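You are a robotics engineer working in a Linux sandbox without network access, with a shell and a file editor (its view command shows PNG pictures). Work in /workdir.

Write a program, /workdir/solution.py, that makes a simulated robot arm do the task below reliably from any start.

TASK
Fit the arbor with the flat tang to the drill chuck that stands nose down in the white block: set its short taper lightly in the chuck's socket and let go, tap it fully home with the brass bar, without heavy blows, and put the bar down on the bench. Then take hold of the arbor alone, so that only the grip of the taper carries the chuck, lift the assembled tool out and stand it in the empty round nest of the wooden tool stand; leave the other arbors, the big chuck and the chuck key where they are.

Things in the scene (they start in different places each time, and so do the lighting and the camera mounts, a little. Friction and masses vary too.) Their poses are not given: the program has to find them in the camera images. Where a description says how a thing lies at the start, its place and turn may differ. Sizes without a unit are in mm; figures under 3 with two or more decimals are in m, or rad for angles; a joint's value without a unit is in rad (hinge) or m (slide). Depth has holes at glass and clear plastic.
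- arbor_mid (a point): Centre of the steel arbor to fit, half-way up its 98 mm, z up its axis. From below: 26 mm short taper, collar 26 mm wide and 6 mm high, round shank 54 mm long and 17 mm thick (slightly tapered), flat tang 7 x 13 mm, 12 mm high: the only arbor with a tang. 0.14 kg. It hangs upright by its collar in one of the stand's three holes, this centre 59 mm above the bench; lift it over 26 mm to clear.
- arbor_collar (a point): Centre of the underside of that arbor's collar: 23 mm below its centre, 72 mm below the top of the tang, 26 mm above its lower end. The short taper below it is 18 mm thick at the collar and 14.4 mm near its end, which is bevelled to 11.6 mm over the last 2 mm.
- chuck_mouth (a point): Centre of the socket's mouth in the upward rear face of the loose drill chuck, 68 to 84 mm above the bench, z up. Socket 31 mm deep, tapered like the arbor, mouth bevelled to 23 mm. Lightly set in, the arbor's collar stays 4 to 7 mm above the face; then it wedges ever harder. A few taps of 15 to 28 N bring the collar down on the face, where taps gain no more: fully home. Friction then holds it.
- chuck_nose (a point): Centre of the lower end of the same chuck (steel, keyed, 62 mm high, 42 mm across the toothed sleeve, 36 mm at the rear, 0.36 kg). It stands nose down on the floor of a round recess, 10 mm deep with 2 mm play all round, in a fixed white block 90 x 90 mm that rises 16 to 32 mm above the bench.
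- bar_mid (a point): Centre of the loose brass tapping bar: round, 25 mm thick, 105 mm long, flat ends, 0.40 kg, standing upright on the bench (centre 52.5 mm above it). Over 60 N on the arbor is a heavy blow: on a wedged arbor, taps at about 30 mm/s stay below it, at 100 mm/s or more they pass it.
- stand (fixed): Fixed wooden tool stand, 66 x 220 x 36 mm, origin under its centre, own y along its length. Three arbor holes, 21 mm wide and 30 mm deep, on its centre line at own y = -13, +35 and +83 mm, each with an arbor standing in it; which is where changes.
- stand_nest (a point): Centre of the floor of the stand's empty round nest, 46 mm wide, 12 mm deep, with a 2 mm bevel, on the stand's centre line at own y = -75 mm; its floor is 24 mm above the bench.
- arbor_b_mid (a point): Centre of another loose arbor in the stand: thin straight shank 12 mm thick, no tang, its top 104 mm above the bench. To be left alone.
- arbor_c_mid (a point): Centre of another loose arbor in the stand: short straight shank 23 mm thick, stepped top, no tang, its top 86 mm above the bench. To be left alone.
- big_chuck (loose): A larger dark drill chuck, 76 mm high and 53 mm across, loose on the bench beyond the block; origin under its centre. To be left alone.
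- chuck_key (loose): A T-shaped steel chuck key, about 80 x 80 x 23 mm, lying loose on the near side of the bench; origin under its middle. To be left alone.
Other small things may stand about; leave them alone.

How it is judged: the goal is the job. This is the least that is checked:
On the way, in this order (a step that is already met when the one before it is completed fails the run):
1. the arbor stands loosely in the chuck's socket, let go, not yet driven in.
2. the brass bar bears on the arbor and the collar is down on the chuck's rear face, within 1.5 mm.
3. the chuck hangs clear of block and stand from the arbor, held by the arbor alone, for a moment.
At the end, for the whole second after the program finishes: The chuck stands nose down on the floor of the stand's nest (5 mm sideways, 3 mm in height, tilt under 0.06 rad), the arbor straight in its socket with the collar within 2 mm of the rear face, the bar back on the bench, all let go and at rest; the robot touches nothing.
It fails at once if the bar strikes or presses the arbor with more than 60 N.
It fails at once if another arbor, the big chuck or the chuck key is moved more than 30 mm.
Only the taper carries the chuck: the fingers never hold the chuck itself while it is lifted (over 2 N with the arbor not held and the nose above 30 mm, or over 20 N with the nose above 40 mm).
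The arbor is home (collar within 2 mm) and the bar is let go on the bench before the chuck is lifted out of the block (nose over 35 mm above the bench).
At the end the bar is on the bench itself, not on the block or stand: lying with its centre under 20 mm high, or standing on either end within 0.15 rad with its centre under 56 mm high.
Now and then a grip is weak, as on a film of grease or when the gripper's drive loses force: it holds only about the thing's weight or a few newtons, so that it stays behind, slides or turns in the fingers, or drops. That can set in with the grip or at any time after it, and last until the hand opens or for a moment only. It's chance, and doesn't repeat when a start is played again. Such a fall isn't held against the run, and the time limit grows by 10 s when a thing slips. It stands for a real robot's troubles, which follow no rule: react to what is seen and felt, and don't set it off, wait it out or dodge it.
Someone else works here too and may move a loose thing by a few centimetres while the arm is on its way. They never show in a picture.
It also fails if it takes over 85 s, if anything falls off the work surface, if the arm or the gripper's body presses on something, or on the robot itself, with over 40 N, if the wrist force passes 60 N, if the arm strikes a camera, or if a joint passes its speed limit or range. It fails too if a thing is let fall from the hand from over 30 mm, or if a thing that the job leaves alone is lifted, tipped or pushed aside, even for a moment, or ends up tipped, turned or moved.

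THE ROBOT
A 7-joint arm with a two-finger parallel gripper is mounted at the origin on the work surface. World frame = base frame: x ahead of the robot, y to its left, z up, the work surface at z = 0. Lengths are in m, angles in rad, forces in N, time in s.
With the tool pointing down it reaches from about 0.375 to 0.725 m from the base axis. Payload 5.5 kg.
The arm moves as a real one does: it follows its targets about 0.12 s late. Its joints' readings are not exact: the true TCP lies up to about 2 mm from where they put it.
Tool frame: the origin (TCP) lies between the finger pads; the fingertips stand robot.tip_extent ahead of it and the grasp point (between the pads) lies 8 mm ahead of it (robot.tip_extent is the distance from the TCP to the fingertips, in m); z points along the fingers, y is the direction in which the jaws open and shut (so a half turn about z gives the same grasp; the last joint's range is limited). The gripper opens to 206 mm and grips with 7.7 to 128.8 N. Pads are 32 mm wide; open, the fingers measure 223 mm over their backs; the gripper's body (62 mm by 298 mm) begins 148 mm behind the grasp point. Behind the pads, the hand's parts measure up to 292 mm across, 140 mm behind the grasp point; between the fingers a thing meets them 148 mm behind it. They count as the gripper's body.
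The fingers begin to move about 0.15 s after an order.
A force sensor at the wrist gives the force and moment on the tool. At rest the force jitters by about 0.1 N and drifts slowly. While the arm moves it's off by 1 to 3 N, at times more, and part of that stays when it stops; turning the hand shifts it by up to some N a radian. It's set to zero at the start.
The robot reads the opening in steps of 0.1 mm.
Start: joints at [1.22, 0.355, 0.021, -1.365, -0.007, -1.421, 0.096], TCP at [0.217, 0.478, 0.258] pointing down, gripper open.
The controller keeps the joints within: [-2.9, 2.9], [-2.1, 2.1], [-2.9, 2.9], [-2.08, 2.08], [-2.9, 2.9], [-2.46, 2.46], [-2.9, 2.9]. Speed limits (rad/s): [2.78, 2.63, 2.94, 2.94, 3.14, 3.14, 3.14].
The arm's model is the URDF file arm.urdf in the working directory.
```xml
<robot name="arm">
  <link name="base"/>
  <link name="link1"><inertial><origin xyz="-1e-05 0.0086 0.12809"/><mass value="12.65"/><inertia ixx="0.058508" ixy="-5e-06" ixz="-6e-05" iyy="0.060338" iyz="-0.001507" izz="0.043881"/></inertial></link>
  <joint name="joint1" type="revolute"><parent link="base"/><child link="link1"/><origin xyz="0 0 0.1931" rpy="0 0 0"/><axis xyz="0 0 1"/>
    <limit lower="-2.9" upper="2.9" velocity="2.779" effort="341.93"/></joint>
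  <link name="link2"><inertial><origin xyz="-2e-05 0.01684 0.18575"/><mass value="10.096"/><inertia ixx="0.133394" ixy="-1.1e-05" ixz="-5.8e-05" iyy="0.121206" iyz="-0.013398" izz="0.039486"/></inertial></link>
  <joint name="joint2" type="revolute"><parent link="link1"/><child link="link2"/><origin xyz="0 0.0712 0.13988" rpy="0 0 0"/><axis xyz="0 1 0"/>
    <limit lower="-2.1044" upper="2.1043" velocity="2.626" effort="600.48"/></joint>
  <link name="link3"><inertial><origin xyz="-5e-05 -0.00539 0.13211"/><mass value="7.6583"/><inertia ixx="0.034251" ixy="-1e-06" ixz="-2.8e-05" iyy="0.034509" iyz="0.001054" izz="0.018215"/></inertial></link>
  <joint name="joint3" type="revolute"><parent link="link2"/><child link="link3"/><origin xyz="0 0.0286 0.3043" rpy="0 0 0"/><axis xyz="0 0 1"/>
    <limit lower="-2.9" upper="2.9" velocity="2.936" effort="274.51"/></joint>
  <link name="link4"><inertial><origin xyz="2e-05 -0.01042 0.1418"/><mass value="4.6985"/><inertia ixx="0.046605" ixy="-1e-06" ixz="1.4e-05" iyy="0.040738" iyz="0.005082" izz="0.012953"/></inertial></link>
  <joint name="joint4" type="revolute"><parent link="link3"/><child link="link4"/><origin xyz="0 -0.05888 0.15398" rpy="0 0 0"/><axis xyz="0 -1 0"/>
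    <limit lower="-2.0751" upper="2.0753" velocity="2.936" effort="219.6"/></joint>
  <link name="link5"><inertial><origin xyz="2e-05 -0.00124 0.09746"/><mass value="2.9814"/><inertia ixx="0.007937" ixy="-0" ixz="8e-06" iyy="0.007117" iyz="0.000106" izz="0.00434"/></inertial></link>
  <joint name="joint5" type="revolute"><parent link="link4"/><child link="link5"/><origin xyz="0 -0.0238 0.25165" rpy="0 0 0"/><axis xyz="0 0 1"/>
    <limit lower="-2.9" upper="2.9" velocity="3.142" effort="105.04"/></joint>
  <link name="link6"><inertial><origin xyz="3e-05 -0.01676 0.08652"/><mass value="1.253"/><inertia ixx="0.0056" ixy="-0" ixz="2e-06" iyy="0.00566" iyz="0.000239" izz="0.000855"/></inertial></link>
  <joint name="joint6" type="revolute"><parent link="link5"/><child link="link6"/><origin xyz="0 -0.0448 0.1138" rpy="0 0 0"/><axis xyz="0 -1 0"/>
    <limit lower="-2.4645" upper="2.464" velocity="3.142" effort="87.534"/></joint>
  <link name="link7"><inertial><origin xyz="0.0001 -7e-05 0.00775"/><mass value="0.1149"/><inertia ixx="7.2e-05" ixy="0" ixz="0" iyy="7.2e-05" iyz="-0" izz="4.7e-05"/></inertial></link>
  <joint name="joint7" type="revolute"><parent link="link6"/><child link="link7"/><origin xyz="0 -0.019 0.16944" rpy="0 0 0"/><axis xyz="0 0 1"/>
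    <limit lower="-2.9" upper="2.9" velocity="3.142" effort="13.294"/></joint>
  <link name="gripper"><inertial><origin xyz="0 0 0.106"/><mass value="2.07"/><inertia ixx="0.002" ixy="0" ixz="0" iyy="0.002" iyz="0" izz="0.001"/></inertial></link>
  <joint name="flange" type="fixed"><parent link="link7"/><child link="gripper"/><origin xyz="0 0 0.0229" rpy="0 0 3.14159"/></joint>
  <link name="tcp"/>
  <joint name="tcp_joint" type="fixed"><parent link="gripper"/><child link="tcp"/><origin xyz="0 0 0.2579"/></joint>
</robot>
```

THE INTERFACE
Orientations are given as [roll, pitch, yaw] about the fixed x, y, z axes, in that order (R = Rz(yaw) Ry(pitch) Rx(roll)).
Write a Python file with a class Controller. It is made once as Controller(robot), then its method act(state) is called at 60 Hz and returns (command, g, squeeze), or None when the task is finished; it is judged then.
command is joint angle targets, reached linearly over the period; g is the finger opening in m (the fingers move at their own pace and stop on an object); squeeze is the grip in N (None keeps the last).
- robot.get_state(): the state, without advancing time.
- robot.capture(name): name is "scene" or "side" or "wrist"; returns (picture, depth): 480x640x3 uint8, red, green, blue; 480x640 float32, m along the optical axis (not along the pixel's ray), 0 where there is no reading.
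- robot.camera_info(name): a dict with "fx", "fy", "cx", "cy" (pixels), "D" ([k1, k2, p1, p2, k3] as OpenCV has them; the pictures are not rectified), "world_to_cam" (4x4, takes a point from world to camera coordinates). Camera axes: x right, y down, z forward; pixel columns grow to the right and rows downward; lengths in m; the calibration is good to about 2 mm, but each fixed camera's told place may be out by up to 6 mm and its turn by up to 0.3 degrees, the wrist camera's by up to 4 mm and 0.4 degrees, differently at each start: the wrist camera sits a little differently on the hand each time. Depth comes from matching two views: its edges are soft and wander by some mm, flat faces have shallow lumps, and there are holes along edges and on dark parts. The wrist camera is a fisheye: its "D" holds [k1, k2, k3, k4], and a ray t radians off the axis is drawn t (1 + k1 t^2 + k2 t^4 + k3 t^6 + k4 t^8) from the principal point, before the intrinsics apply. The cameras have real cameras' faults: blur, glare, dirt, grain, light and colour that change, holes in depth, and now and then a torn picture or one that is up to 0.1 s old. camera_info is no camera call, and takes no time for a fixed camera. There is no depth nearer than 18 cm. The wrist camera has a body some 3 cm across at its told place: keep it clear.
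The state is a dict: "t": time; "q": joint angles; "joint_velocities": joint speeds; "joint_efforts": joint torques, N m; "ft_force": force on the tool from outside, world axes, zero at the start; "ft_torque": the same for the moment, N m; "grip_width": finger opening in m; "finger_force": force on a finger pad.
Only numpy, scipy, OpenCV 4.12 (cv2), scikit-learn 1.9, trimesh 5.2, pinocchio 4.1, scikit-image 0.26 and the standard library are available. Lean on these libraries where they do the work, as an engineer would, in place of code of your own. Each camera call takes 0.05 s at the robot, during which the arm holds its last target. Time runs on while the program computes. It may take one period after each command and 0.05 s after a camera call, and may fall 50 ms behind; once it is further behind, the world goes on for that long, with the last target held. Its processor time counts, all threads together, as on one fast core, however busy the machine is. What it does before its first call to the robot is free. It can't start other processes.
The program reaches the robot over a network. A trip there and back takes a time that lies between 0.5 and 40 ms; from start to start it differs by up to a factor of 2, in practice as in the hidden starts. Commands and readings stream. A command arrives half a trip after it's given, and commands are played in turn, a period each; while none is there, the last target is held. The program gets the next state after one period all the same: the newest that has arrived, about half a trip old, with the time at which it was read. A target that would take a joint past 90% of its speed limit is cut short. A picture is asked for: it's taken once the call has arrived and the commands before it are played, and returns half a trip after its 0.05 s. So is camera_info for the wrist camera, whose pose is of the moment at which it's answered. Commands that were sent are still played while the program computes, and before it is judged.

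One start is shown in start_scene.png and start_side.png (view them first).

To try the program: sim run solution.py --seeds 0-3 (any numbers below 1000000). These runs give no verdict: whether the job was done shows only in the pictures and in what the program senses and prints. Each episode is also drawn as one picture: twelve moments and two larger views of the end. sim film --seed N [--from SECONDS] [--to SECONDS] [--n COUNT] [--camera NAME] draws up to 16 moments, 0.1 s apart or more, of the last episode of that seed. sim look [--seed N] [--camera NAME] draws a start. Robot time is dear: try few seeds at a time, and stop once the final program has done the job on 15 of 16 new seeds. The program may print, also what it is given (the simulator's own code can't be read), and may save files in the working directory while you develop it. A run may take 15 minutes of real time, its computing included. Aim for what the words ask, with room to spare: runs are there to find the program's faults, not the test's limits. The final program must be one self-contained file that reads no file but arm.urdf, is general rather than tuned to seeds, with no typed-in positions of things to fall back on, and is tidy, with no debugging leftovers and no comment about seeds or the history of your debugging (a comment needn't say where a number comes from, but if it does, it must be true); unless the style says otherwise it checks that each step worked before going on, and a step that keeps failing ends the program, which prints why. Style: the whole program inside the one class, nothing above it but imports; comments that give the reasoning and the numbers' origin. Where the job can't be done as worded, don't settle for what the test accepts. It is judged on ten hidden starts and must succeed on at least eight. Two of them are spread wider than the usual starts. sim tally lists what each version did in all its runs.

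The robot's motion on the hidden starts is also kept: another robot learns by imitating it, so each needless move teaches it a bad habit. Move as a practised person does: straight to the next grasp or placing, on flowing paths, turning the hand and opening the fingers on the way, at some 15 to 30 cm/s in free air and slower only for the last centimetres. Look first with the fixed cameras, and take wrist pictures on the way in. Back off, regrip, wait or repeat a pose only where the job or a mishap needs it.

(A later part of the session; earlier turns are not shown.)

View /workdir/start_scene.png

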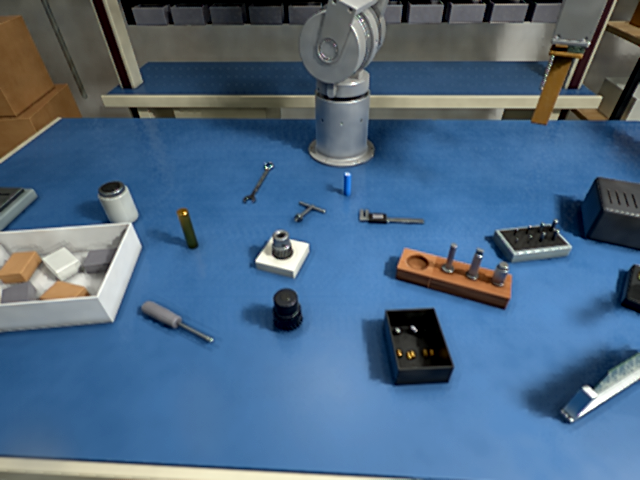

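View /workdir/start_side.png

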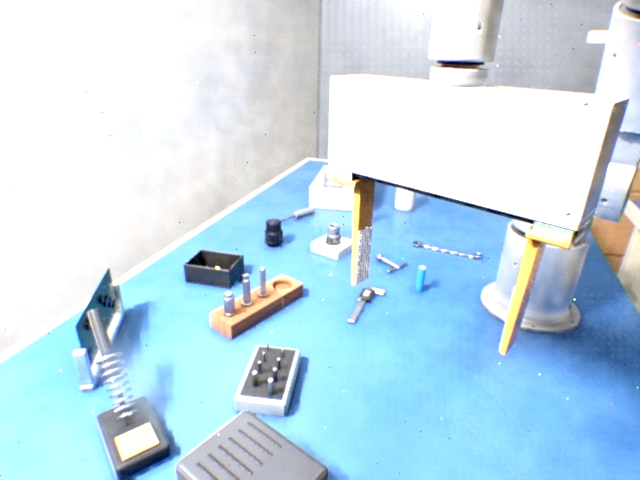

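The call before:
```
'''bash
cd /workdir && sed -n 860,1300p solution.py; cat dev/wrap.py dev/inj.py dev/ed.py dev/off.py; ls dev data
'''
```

```text
        tops = {y: self.top_at(view, self.on_stand(y, 0.0)) for y in self.HOLES}
        tall = [y for y in self.HOLES if tops[y] > 0.095]
        if len(tall) > 1:
            self.hole = max(tall, key=tops.get)
        elif tall and tops[tall[0]] < 0.106:  # only the thin one is in view: try the hole that is hidden
            self.hole = min(self.HOLES, key=tops.get)
        elif tall:
            self.hole = tall[0]
        else:
            raise self.Mishap("no tall arbor stands in the stand")
        self.tang_error = tops[self.hole] - self.STAND_TOP - self.COLLAR_TO_TOP
        return self.on_stand(self.hole, self.STAND_TOP - self.TAPER_LENGTH)

    def spot_bar(self, view):
        end = self.find_bar(self.cloud(view, self.places["bar"], 0.11, warmth=True))
        if end is not None:
            rim = self.circle(end + self.BAR_LENGTH * self.UP, self.BAR_RADIUS, 48)
            return end + np.r_[self.fit_flat(view, rim, 0.004)[0], 0.0]
        end = self.find_bar(self.workspace(self.look("scene")))
        if end is None:
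            raise self.Mishap("the bar no longer stands on the bench")
        return end

    def spot_tool(self, view):
        pose = self.fit_standing(view, "tool", self.places["tool"])
        if pose is None:
            raise self.Mishap("the tool does not stand in the block")
        gap = self.top_at(view, pose[0]) - self.tang_error - self.mouth[2] - self.COLLAR_TO_TOP
        self.say(f"the tang's height puts the collar {1000 * gap:.1f} mm above the face")
        if gap > 0.0035:  # the 2 mm that are allowed, and the depth's error
            raise self.Failure("the arbor is not home, so the taper cannot be trusted with the chuck")
        return (pose[0] + self.places["tool"]) / 2  # sight and the place where the arbor went in are about equally good

    def top_at(self, view, centre):
        heights = np.sort(self.cloud(view, centre, 0.014)[:, 2])
        return heights[-6:].mean() if len(heights) > 10 else 0.0

    def peaks(self, points, lowest, highest):
        """Tops of the separate things that end between two heights."""
        tall = points[points[:, 2] > lowest]
        while len(tall):
            top = tall[tall[:, 2].argmax()]
            near = self.apart(tall, top) < 0.035
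            if top[2] < highest and near.sum() > 5:
                cap = tall[near & (tall[:, 2] > top[2] - 0.012)]
                yield np.r_[np.median(cap[:, :2], axis=0), np.percentile(cap[:, 2], 80)]
            tall = tall[~near]

    def find_chuck(self, points):
        """The mouth: a top 52 mm above a small level platform that has bare bench round it."""
        best, mouth = 0.25, None
        for top in self.peaks(points, 0.055, 0.095):
            away = self.apart(points, top)
            ring, around = points[(away > 0.028) & (away < 0.042), 2], points[(away > 0.07) & (away < 0.085), 2]
            if min(len(ring), len(around)) > 20:
                block = np.median(ring)
                height = block + self.CHUCK_LENGTH - self.RECESS_DEPTH
                score = np.mean(np.abs(ring - block) < 0.004) * np.mean(around < 0.008)
                if 0.011 < block < 0.038 and abs(top[2] - height) < 0.01 and score > best:
                    best, mouth = score, np.r_[top[:2], height]
        return mouth

    def block_outline(self, view, turn):
        """The block's top and the foot of the chuck's dark sleeve on it; the arbor hides the mouth itself."""
        centre = self.mouth - (self.CHUCK_LENGTH - self.RECESS_DEPTH) * self.UP
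        return self.join([self.box(view, centre, self.BLOCK_HALF, turn), self.circle(centre, 0.0215, 24)])

    def refine_chuck(self, view):
        points = self.cloud(view, self.mouth, 0.042)
        ring = points[(self.apart(points, self.mouth) > 0.03) & (points[:, 2] < 0.04), 2]
        if len(ring) < 30:
            raise self.Failure("cannot see the block under the hand")
        self.mouth = np.r_[self.mouth[:2], np.median(ring) + self.CHUCK_LENGTH - self.RECESS_DEPTH]
        change, _ = self.fit_flat(view, self.block_outline(view, self.block_turn), 0.011, self.mouth, 0.06)
        self.mouth, self.block_turn = self.mouth + np.r_[change[:2], 0.0], self.block_turn + change[2]

    def find_bar(self, points):
        """The lower end of a thin thing of the bar's height that stands by itself. Brass colour only adds to
        the score: the bar's side mirrors the blue bench, and glare can bleach its top."""
        best, end = 0.75, None
        for top in self.peaks(points, 0.085, 0.118):
            away = self.apart(points, top)
            body, ring = points[(away < 0.018) & (points[:, 2] > 0.05)], points[(away > 0.025) & (away < 0.045), 2]
            if len(body) > 20 and len(ring) > 20 and top[2] > 0.094:
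                score = np.mean(ring < 0.02) + 0.25 * (np.percentile(body[:, 3], 90) > 0.1)
                if score > best:
                    best, end = score, np.r_[top[:2], 0.0]
        return end

    def new_heaps(self, view, kind, centre, radius):
        """Clusters of points in space that the first picture showed empty, leaving out what was put there."""
        first, (v, u) = self.first_view, np.indices(view.depth.shape)
        ground = np.where(first.depth > 0, self.unproject(first, u, v)[..., 2], 0.0)
        self.blank(ground, first, self.hull("bar", first.bar, np.eye(3), 0.012))
        ground = cv2.dilate(ground, np.ones((5, 5)))  # about 6 mm each way, for the cameras' disagreement
        if view.name == "scene":  # the arm, and the soft fringe of its depth
            arm = (view.depth > 0) & (self.unproject(view, u, v)[..., 2] > 0.18)
            view.free = 1 - cv2.dilate(arm.astype(np.uint8), np.ones((11, 11)))
        other = "tool" if kind == "bar" else "bar"
        self.blank(view.free, view, self.hull(other, self.places[other], np.eye(3), 0.01))
        points = self.cloud(view, centre, radius)
        u, v = self.pixels_of(first, points)
        points = points[(points[:, 2] > np.maximum(ground[v, u], 0.0) + 0.006) & (points[:, 2] < 0.17) & (self.apart(points, (0, 0)) > 0.25)]
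        cells = ((points[:, :2] - centre[:2] + radius) / 0.007).astype(int)
        grid = np.zeros((int(2 * radius / 0.007) + 1,) * 2, np.uint8)
        grid[tuple(cells.T)] = 1
        labels = cv2.connectedComponents(grid)[1][tuple(cells.T)]
        return [points[labels == label] for label, count in enumerate(np.bincount(labels)) if count > 30]

    # ------------------------------------------------------------------ fitting round things to depth

    @staticmethod
    def distance_map(section):
        """Signed distance in m to a half section (positive outside), every 0.5 mm from 40 mm below its lower end."""
        corners = np.array([(2 * r, 2 * h + 80) for r, h in section], np.float32)
        whole = np.vstack([corners, corners[-2:0:-1] * np.float32((-1, 1))])
        return np.array([[-cv2.pointPolygonTest(whole, (r, h), True) for r in range(120)] for h in range(440)]) / 2000

    def off_surface(self, points, kind, end, axis):
        height = (points - end) @ axis
        radius = np.linalg.norm(points - end - height[:, None] * axis, axis=1)
        return map_coordinates(self.distance_maps[kind], [2000 * height + 80, 2000 * radius], order=1, mode="nearest")

    def fit_shape(self, points, kind, pose_of, start, stiffness=0.02):
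        """Robust fit of the parameters of pose_of, given in mm or centirad. A weak pull to the start holds
        what the picture does not show. Gives them, and which points lie on the surface found."""
        some = points[::len(points) // 300 + 1]
        def misfit(x):
            return np.r_[1000 * self.off_surface(some, kind, *pose_of(x)), stiffness * (x - start)]
        x = least_squares(misfit, start, loss="cauchy", max_nfev=25, xtol=1e-3, ftol=1e-3).x
        return x, np.abs(self.off_surface(points, kind, *pose_of(x))) < 0.002

    def fit_freely(self, points, kind, end, axis):
        sideways = np.linalg.svd(axis[None])[2][1:]
        middle = end + axis * self.length(kind) / 2
        def pose_of(x):
            tilted = axis + x[3:] @ sideways / 100
            tilted /= np.linalg.norm(tilted)
            return middle + x[:3] / 1000 - tilted * self.length(kind) / 2, tilted
        x, on = self.fit_shape(points, kind, pose_of, np.zeros(5))
        return pose_of(x), on

    def fit_standing(self, view, kind, end):
        """The pose of a thing that should stand at end, or None if it does not."""
        width = self.state["grip_width"]
        view.free = self.free_of_hand(view, width)
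        points = self.cloud(view, end, 0.03)
        points = points[(points[:, 2] > end[2] + 0.028) & (self.off_surface(points, kind, end, self.UP) < 0.008)]
        if np.sum(points[:, 2] > end[2] + 0.6 * self.length(kind)) < 25:
            return None
        x, on = self.fit_shape(points, kind, lambda x: (end + x / 1000, self.UP), np.zeros(3))
        return (end + np.r_[x[:2] / 1000, 0.0], self.UP) if on.mean() > 0.5 and abs(x[2]) < 5 else None

    def fit_fallen(self, view, kind, centre):
        """The pose of the new thing near centre, if it has the right shape: tried upright and lying either way."""
        best, found, length = 0, None, self.length(kind)
        for heap in self.new_heaps(view, kind, centre, 0.13):
            middle, line = np.median(heap, axis=0), np.linalg.svd(heap - heap.mean(axis=0), full_matrices=False)[2][0]
            middle += line * np.mean(np.percentile((heap - middle) @ line, (2, 98))) - 0.008 * self.UP
            starts = [(middle - axis * (length / 2 + shift), axis) for axis in (line, -line) for shift in (-0.015, 0.0, 0.015)]
            top = heap[heap[:, 2] > heap[:, 2].max() - 0.008].mean(axis=0)
            around = self.cloud(view, middle, length)
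            around = around[around[:, 2] > 0.005]
            for start in starts + [(top - length * self.UP, self.UP)]:
                pose, on = self.fit_freely(heap, kind, *start)
                if on.mean() > 0.5:  # then also with the parts that lie where the scene camera could not see
                    near = around[self.off_surface(around, kind, *pose) < 0.004]
                    (end, axis), on = self.fit_freely(near, kind, *pose)
                    above_bench = min(end[2], end[2] + length * axis[2]) > -0.004
                    if on.sum() > best and above_bench and np.ptp((near[on] - end) @ axis) > 0.5 * length:
                        best, found = on.sum(), (end, axis)
        if found and kind == "bar" and found[1][2] < 0:
            found = found[0] + found[1] * self.BAR_LENGTH, -found[1]
        return found

    def shifted_load(self, shift):
        """The load's pose in the tool frame after a shift at the fingertips: mm across it, mm along it
        (downwards), and a turn in centirad."""
        axis = self.axis_in_hand(self.load.turn)
        gripped = (self.tip * self.UP - self.load.end) @ axis
        turned = self.axis_in_hand(self.load.turn + shift[2] / 100)
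        across = np.array([-axis[2], 0.0, axis[0]])
        return self.load.end + gripped * (axis - turned) + (shift[0] * across - shift[1] * axis) / 1000, turned

    def fit_load(self, view):
        """The load's shift in the fingers, from the depth of the strip that shows between the pads, or None."""
        kind, in_hand = self.load.kind, SimpleNamespace(name="wrist", depth=view.depth, pose=self.mount)
        middle = int(self.project(in_hand, np.zeros(3))[0])
        v, u = np.mgrid[100:300, middle - 8:middle + 9].reshape(2, -1)
        points = self.unproject(in_hand, u, v)[view.depth[v, u] > 0]
        points = points[np.abs(points[:, 1]) < 0.003] - self.load.depth_error * self.UP
        between_pads = (np.abs(points[:, 0]) < 0.03) & (points[:, 2] < self.tip + 0.005)
        best, shift = 30, None
        # Small slides are always tried; large slides and turns only while nothing fits.
        for slides, turn in [((0, 6, -6), 0), *itertools.product([(0, 15), (30, 45, -15)], (0, 45, -45))]:
            for slide in slides:
                start = np.array([0.0, slide, turn])
                near = between_pads | (self.off_surface(points, kind, *self.shifted_load(start)) < 0.008)
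                if near.sum() > best:
                    x, on = self.fit_shape(points[near], kind, self.shifted_load, start)
                    if on.sum() > 1.03 * best:
                        best, shift, share = on.sum(), x, on[between_pads[near]].sum() / max(between_pads.sum(), 1)
            if shift is not None and share > 0.75:
                break
        return shift

    def measure_load(self, view):
        """Brings the load's pose in the fingers up to date. Gives how far its lower end has moved."""
        load, shift = self.load, self.fit_load(view)
        if shift is None:
            return 0.0
        if self.is_plain(shift):
            self.say(f"the {load.kind} has moved {np.hypot(*shift[:2]):.0f} mm and turned {shift[2] / 100:.2f} rad in the fingers")
            load.slipped = True
        # Within the picture's scatter, the pose known from the grasp counts for more.
        return self.shift_load(shift if load.slipped else shift * (0.3, 0.0, 0.3))

    @staticmethod
    def is_plain(shift):
        """Whether a shift in the fingers is beyond the picture's scatter."""
        return np.any(np.abs(shift) > (2.5, 1.5, 4.0))

    def shift_load(self, shift):
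        before, self.load.end = self.load.end, self.shifted_load(shift)[0]
        self.load.turn += shift[2] / 100
        return np.linalg.norm(self.load.end - before)

    # ------------------------------------------------------------------ fitting outlines to pictures
    # An outline is a pair of arrays: points on a thing's edges, and the edges' directions there.

    @staticmethod
    def circle(centre, radius, count):
        angle = np.linspace(0, 2 * np.pi, count, endpoint=False)
        cos, sin, zero = np.cos(angle), np.sin(angle), np.zeros(count)
        return np.array(centre) + radius * np.c_[cos, sin, zero], np.c_[-sin, cos, zero]

    @staticmethod
    def line(start, end, count):
        along = np.subtract(end, start)
        return start + np.outer((np.arange(count) + 0.5) / count, along), np.tile(along / np.linalg.norm(along), (count, 1))

    def box(self, view, centre, half, turn):
        """The silhouette of a box on the bench, centre being that of its top. Where a side faces the camera,
        its lower edge is the one that stands out."""
        corners = [centre + pin.exp3(turn * self.UP) @ (x * half[0], y * half[1], 0) for x, y in ((1, 1), (-1, 1), (-1, -1), (1, -1))]
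        edges = []
        for a, b in zip(corners, corners[1:] + corners[:1]):
            drop = centre[2] * self.UP * (np.cross(b - a, self.UP) @ (view.pose[:3, 3] - a) > 0)
            edges.append(self.line(a - drop, b - drop, int(np.linalg.norm(a - b) / 0.006) + 1))
        return self.join(edges)

    @staticmethod
    def join(outlines):
        return tuple(np.vstack(part) for part in zip(*outlines))

    def fit(self, view, outline, motions, spans, blur=0.8):
        """How much of each motion, within its span, lays the outline best on colour edges; and the match, 0 to 1."""
        points, tangents = outline
        pixels = self.project(view, points)
        along = self.project(view, points + 1e-4 * tangents) - pixels
        tx, ty = (along / np.linalg.norm(along, axis=1, keepdims=True)).astype(np.float32).T[..., None]
        flow = np.array([(self.project(view, points + 1e-4 * motion) - pixels) / 1e-4 for motion in motions])
        rate = np.abs(flow).max(axis=(1, 2))
        low, high = self.window(view, points, rate @ spans + 6)
        crop = np.s_[low[1]:high[1], low[0]:high[0]]
        # The root and the division by the mean make edges count alike in dim and in bright pictures.
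        image = cv2.GaussianBlur(np.sqrt(view.picture[crop].astype(np.float32)), (0, 0), blur)
        scale = view.free[crop][..., None] * np.float32(1.4 / (image.mean() + 1e-3))
        gradients = [cv2.Sobel(image, cv2.CV_32F, dx, 1 - dx) * scale for dx in (1, 0)]
        best, reach = np.zeros(len(spans)), np.array(spans, float)
        for step in (1.4, 0.5, 0.15):  # pixels
            axes = [np.linspace(-r, r, 2 * int(np.ceil(r * k / step)) + 1) for r, k in zip(reach, rate)]
            trials = best + np.stack(np.meshgrid(*axes), -1).reshape(-1, len(spans))
            where = (pixels - low + np.tensordot(trials, flow, 1)).astype(np.float32)
            gx, gy = (cv2.remap(gradient, where, None, cv2.INTER_LINEAR) for gradient in gradients)
            across, lengthwise = (np.sqrt(np.einsum("tpc,tpc->tp", g, g)) for g in (gx * ty - gy * tx, gx * tx + gy * ty))
            edge = np.maximum(across - lengthwise, 0)
            score = (edge / (edge + 1.0)).mean(axis=1)  # saturates, so that no glint outweighs the rest
            best, reach = trials[score.argmax()], 0.8 * step / rate
        return best, score.max()

    def fit_flat(self, view, outline, span, centre=None, turn=0.0):
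        """Fits a shift along the bench and, if allowed, a turn about centre."""
        motions, spans = [np.eye(3)[0], np.eye(3)[1]], [span, span]
        if turn:
            motions.append(np.cross(self.UP, outline[0] - centre))
            spans.append(turn)
        return self.fit(view, outline, motions, spans)

    # ------------------------------------------------------------------ pictures

    def look(self, name):
        """A picture with its camera's pose, corrected so that the bench is level at z = 0."""
        picture, depth = self.robot.capture(name)
        self.state = self.robot.get_state()
        self.remember(self.state)
        view = SimpleNamespace(name=name, picture=picture, depth=depth, free=np.ones(depth.shape, np.uint8))
        if name == "scene":
            view.pose = np.linalg.inv(self.cameras[name]["world_to_cam"])
            self.level(view, view.pose[:3, 3].copy(), (0.55, 0.0), 0.4)
            return view
        # The picture was taken 0.05 s before the state that follows it, but may be up to 0.1 s older still.
        # If the hand was on its way down, the bench then seems too low, and by how much tells the age.
        joints = CubicHermiteSpline(*([state[key] for state in self.history] for key in ("t", "q", "joint_velocities")))
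        times = np.maximum(self.state["t"] - 0.05 - np.arange(0.0, 0.115, 0.005), self.history[0]["t"])
        hands = [self.forward(q) for q in joints(times)]
        self.place_wrist(view, hands[0])
        errors = np.abs([view.bench_error + hand[2, 3] - hands[0][2, 3] for hand in hands])
        if errors[0] > errors.min() + 0.0015:
            self.place_wrist(view, hands[errors.argmin()])
        return view

    def place_wrist(self, view, hand):
        view.hand, view.pose = hand, hand @ self.mount
        view.free = self.free_of_hand(view, self.state["grip_width"])
        self.level(view, hand[:3, 3], hand[:3, 3], 0.2)

    def level(self, view, pivot, centre, radius):
        points = self.cloud(view, centre, radius, stride=4)
        design = np.c_[points[:, :2] - pivot[:2], np.ones(len(points))]
        plane = np.zeros(3)
        for tolerance in (0.025, 0.008, 0.004, 0.003):
            bench = np.abs(points[:, 2] - design @ plane) < tolerance
            if bench.sum() > 100:
                plane = np.linalg.lstsq(design[bench], points[bench, 2], rcond=None)[0]
        turn = pin.exp3(np.array([-plane[1], plane[0], 0.0]))
        view.pose[:3, :3] = turn @ view.pose[:3, :3]
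        view.pose[:3, 3] = pivot + turn @ (view.pose[:3, 3] - pivot) - plane[2] * self.UP
        view.bench_error = plane[2]

    def free_of_hand(self, view, width):
        """Mask of the wrist picture's pixels that show neither the hand nor its load, with 2 to 3 mm to spare."""
        in_hand = SimpleNamespace(name="wrist", pose=self.mount)
        parts = [list(itertools.product((-0.018, 0.018), (s * (width / 2 - 0.002), s * (width / 2 + 0.011)), (-0.12, self.tip + 0.002)))
                 for s in (-1, 1)]
        if self.load:
            parts.append(self.hull(self.load.kind, self.load.end, pin.exp3(np.array([0.0, self.load.turn + np.pi, 0.0])), 0.003))
        free = np.ones(view.depth.shape, np.uint8)
        for part in parts:
            self.blank(free, in_hand, np.array(part))
        free[295:] = 0  # the gripper's body fills the picture from about row 300 down
        return free

    def hull(self, kind, end, rot, spare):
        """Points that enclose a thing whose axis is rot's z."""
        rings = [self.circle((0, 0, h / 1000 + np.sign(h - 1) * spare), r / 1000 + spare, 12)[0] for r, h in self.SECTIONS[kind]]
        return np.vstack(rings) @ rot.T + end

    def blank(self, image, view, points):
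        cv2.fillConvexPoly(image, cv2.convexHull(np.round(self.project(view, points)).astype(np.int32)), 0)

    def project(self, view, points):
        info = self.cameras[view.name]
        cam = (points - view.pose[:3, 3]) @ view.pose[:3, :3]
        x, y = (cam[..., i] / np.maximum(cam[..., 2], 1e-3) for i in (0, 1))
        r2, d = x * x + y * y + 1e-12, info["D"]
        if view.name == "wrist":
            t = np.arctan(np.sqrt(r2))
            scale = t * np.polyval([*d[::-1], 1], t * t) / np.sqrt(r2)
            x, y = x * scale, y * scale
        else:
            scale = np.polyval([d[4], d[1], d[0], 1], r2)
            x, y = x * scale + 2 * d[2] * x * y + d[3] * (r2 + 2 * x * x), y * scale + 2 * d[3] * x * y + d[2] * (r2 + 2 * y * y)
        return np.stack([x * info["fx"] + info["cx"], y * info["fy"] + info["cy"]], -1)

    def pixels_of(self, view, points):
        pixels = np.clip(np.round(self.project(view, points)), 0, np.array(view.depth.shape[::-1]) - 1).astype(int)
        return pixels[..., 0], pixels[..., 1]

    def unproject(self, view, u, v):
        info = self.cameras[view.name]
        xy = np.stack([(u - info["cx"]) / info["fx"], (v - info["cy"]) / info["fy"]], -1)
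        if view.name == "wrist":
            t = np.linspace(1e-6, 1.5, 300)
            drawn = t * np.polyval([*info["D"][::-1], 1], t * t)
            xy = xy * np.interp(np.linalg.norm(xy, axis=-1), drawn, np.tan(t) / drawn)[..., None]
        elif np.any(info["D"]) and xy.size:
            xy = cv2.undistortPoints(xy.reshape(-1, 1, 2), np.eye(3), np.asarray(info["D"])).reshape(xy.shape)
        cam = np.concatenate([xy, np.ones_like(xy[..., :1])], -1) * view.depth[v, u][..., None]
        return cam @ view.pose[:3, :3].T + view.pose[:3, 3]

    def window(self, view, points, margin):
        pixels, size = self.project(view, points), np.array(view.depth.shape[::-1])
        low = np.clip(pixels.min(axis=0) - margin, 0, size - 3).astype(int)
        return low, np.clip(pixels.max(axis=0) + margin, low + 3, size).astype(int)

    def cloud(self, view, centre, radius, stride=1, warmth=False):
        """The depth points within a radius of a vertical line."""
        low, high = self.window(view, np.vstack([self.circle((*centre[:2], z), radius, 16)[0] for z in (0.0, 0.17)]), 2)
        v, u = np.mgrid[low[1]:high[1]:stride, low[0]:high[0]:stride].reshape(2, -1)
        valid = (view.depth[v, u] > 0) & (view.free[v, u] > 0)
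        u, v = u[valid], v[valid]
        points = self.unproject(view, u, v)
        if warmth:
            points = np.c_[points, self.warmth(view)[v, u]]
        return points[self.apart(points, centre) < radius]

    @staticmethod
    def warmth(view):
        """Red over blue: positive for wood and brass, about zero for steel, negative for the bench."""
        rgb = cv2.blur(view.picture, (3, 3)).astype(np.float32)
        return (rgb[..., 0] - rgb[..., 2]) / (rgb[..., 0] + rgb[..., 2] + 20)


import pickle, time, os
np.set_printoptions(precision=4, suppress=True, linewidth=200, legacy='1.25')
_Base = Controller
class _Robot:
    def __init__(s, r, o): s.r=r; s.o=o; s.tip_extent=r.tip_extent; s.get_state=r.get_state; s.camera_info=r.camera_info
    def capture(s, n):
        s.last=s.r.capture(n); return s.last
class Controller(_Base):
    def __init__(s, robot):
        s.buf=[]
        super().__init__(_Robot(robot,s))
        s.id=os.urandom(2).hex(); print('log',s.id)
        s.f=open(f'data/r_{int(time.time())%100000}_{s.id}.pkl','wb',buffering=0)
        pickle.dump(dict(st=[],pics=[],notes=[],st0=s.state,info=s.cameras),s.f)
        s.setup()
    def setup(s): pass
    def inject(s,r): return r
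    def put(s,k,x):
        if k!='pics' or s.f.tell()<55e6: s.f.write(pickle.dumps((k,[x])))
    def say(s,t):
        super().say(t); s.put('notes',(s.state['t'],(str(t),)))
    def look(s,n):
        v=super().look(n)
        s.put('pics',dict(n=n,im=v.picture,de=(v.depth*1e4).clip(0,65000).astype('u2'),b=s.state,mount=s.mount.copy(),pose=v.pose.copy(),load=s.load and SimpleNamespace(**vars(s.load)),places=dict(s.places)))
        return v
    def tap(s,*a):
        r=yield from super().tap(*a)
        s.put('notes',(s.state['t'],('tap',)))
        if r.peak: print(f"   tap {a[1]:.0f}->{r.peak:.0f}N {1000*(r.level-s.mouth[2]-0.072):.2f}",end=';')
        return r
    def feel_down(s,seat,lee):
        r=yield from super().feel_down(seat,lee)
        print(f"   felt {r} {1000*(s.load_end[2]-seat):.1f}mm F{s.force(2).round(1)}"); return r
    def act(s,st):
        try: r=super().act(st)
        except Exception:
            import traceback; print(traceback.format_exc()); r=None
        s.put('st',dict(st,cmd=s.pos.copy(),p=s.forward(st['q'])[:3,3],g=s.opening,qc=s.q.copy(),kind=s.load and s.load.kind))
        return r and s.inject(r)

_Logged = Controller
class Controller(_Logged):
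    def setup(s): s.todo=list(FAULTS); s.until=-1; s.weak=False
    def inject(s,r):
        q,g,sq=r; t=s.state['t']
        if s.todo and s.load:
            kind,cond,mode=s.todo[0]
            if s.load.kind==kind and cond(s):
                s.todo.pop(0); print(f'INJECT {kind} {mode} at {t:.1f}',s.tcp)
                if mode=='weak': s.weak=True
                else: s.until=t+mode; s.w=s.state['grip_width']
        if s.weak:
            if g>0: s.weak=False
            else: sq=7.7
        if t<s.until: g=s.w+0.003
        return q,g,sq
s=open('/workdir/solution.py').read()
def rep(a,b):
    global s
    assert s.count(a)==1,(s.count(a),a); s=s.replace(a,b)
def between(a,b,new):
    global s
    i=s.index(a); j=s.index(b,i); s=s[:i]+new+s[j:]
def save(): open('/workdir/solution.py','w').write(s)
import sys; sys.path[:0]=['.','dev']
from util import *
from plot import read
import solution, time, collections
from types import SimpleNamespace
np.set_printoptions(precision=4,suppress=True,linewidth=200,legacy='1.25')
class R:
    tip_extent=0.019
    def __init__(s,d): s.d=d; s.st=d['st0']; s.queue=[]
    def get_state(s): return s.st
    def camera_info(s,n): return s.d['info'][n]
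    def capture(s,n):
        p=next(p for p in s.queue if p['n']==n); s.st=p['b']; return p['im'],p['de']
_c={}
_dm=solution.Controller.distance_map
solution.Controller.distance_map=staticmethod(lambda s:_c[str(s)] if str(s) in _c else _c.setdefault(str(s),_dm(s)))
def load(k):
    d=read(k); c=solution.Controller(R(d)); c.robot.queue=d['pics']; return c,d
def view(c,d,p):
    S=[s for s in d['st'] if s['t']<p['b']['t']-0.04][-25:]
    c.history=collections.deque([d['st0']],maxlen=30)
    for s in S: c.remember(s)
    c.robot.queue=[p]; return c.look(p['n'])
def draw(c,v,pts,h=60,size=480,centre=None,txt=''):
    u=c.project(v,pts); m=u.mean(0) if centre is None else c.project(v,np.asarray(centre)); m=np.clip(m.astype(int),h,[640-h,480-h]); k=size/(2*h)
    im=v.picture[...,::-1].copy(); im[v.free==0]=im[v.free==0]*0.8
    im=im[m[1]-h:m[1]+h,m[0]-h:m[0]+h]; im=np.clip(im*(120/im.mean()),0,255).astype('uint8')
    im=cv2.resize(im,(size,size),interpolation=cv2.INTER_CUBIC)
    for x in u: cv2.circle(im,tuple(((x-m+h+.5)*k).astype(int)),1,(0,255,0),-1)
    cv2.putText(im,txt,(5,18),0,.55,(0,255,255))
    return im
def sheet(ims,n=4,f='pics/t.png'):
    while len(ims)%n: ims.append(ims[0]*0)
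    cv2.imwrite(f,np.vstack([np.hstack(ims[i:i+n]) for i in range(0,len(ims),n)]))
data:
p0_0_946_59619.pkl
p1_2231043.pkl
p1_2231049.pkl
r_23441_d5b5.pkl
r_23590_c922.pkl
r_23590_d7ce.pkl
r_23591_a7fe.pkl
r_24280_1b3f.pkl
r_24280_7478.pkl
r_24280_a373.pkl
r_24280_bab9.pkl
r_24462_dc78.pkl
r_24462_f3fa.pkl
r_24463_533c.pkl
r_24463_ede1.pkl
r_24712_ee60.pkl
r_24773_b2c8.pkl
r_24821_a3d7.pkl

dev:
a.py
base.py
ed.py
fa.py
fb.py
fc.py
fz.py
inj.py
off.py
p1.py
p1_tail.py
part1.py
part2.py
pics.py
plot.py
probe0.py
prof.py
run.py
util.py
wrap.py
```

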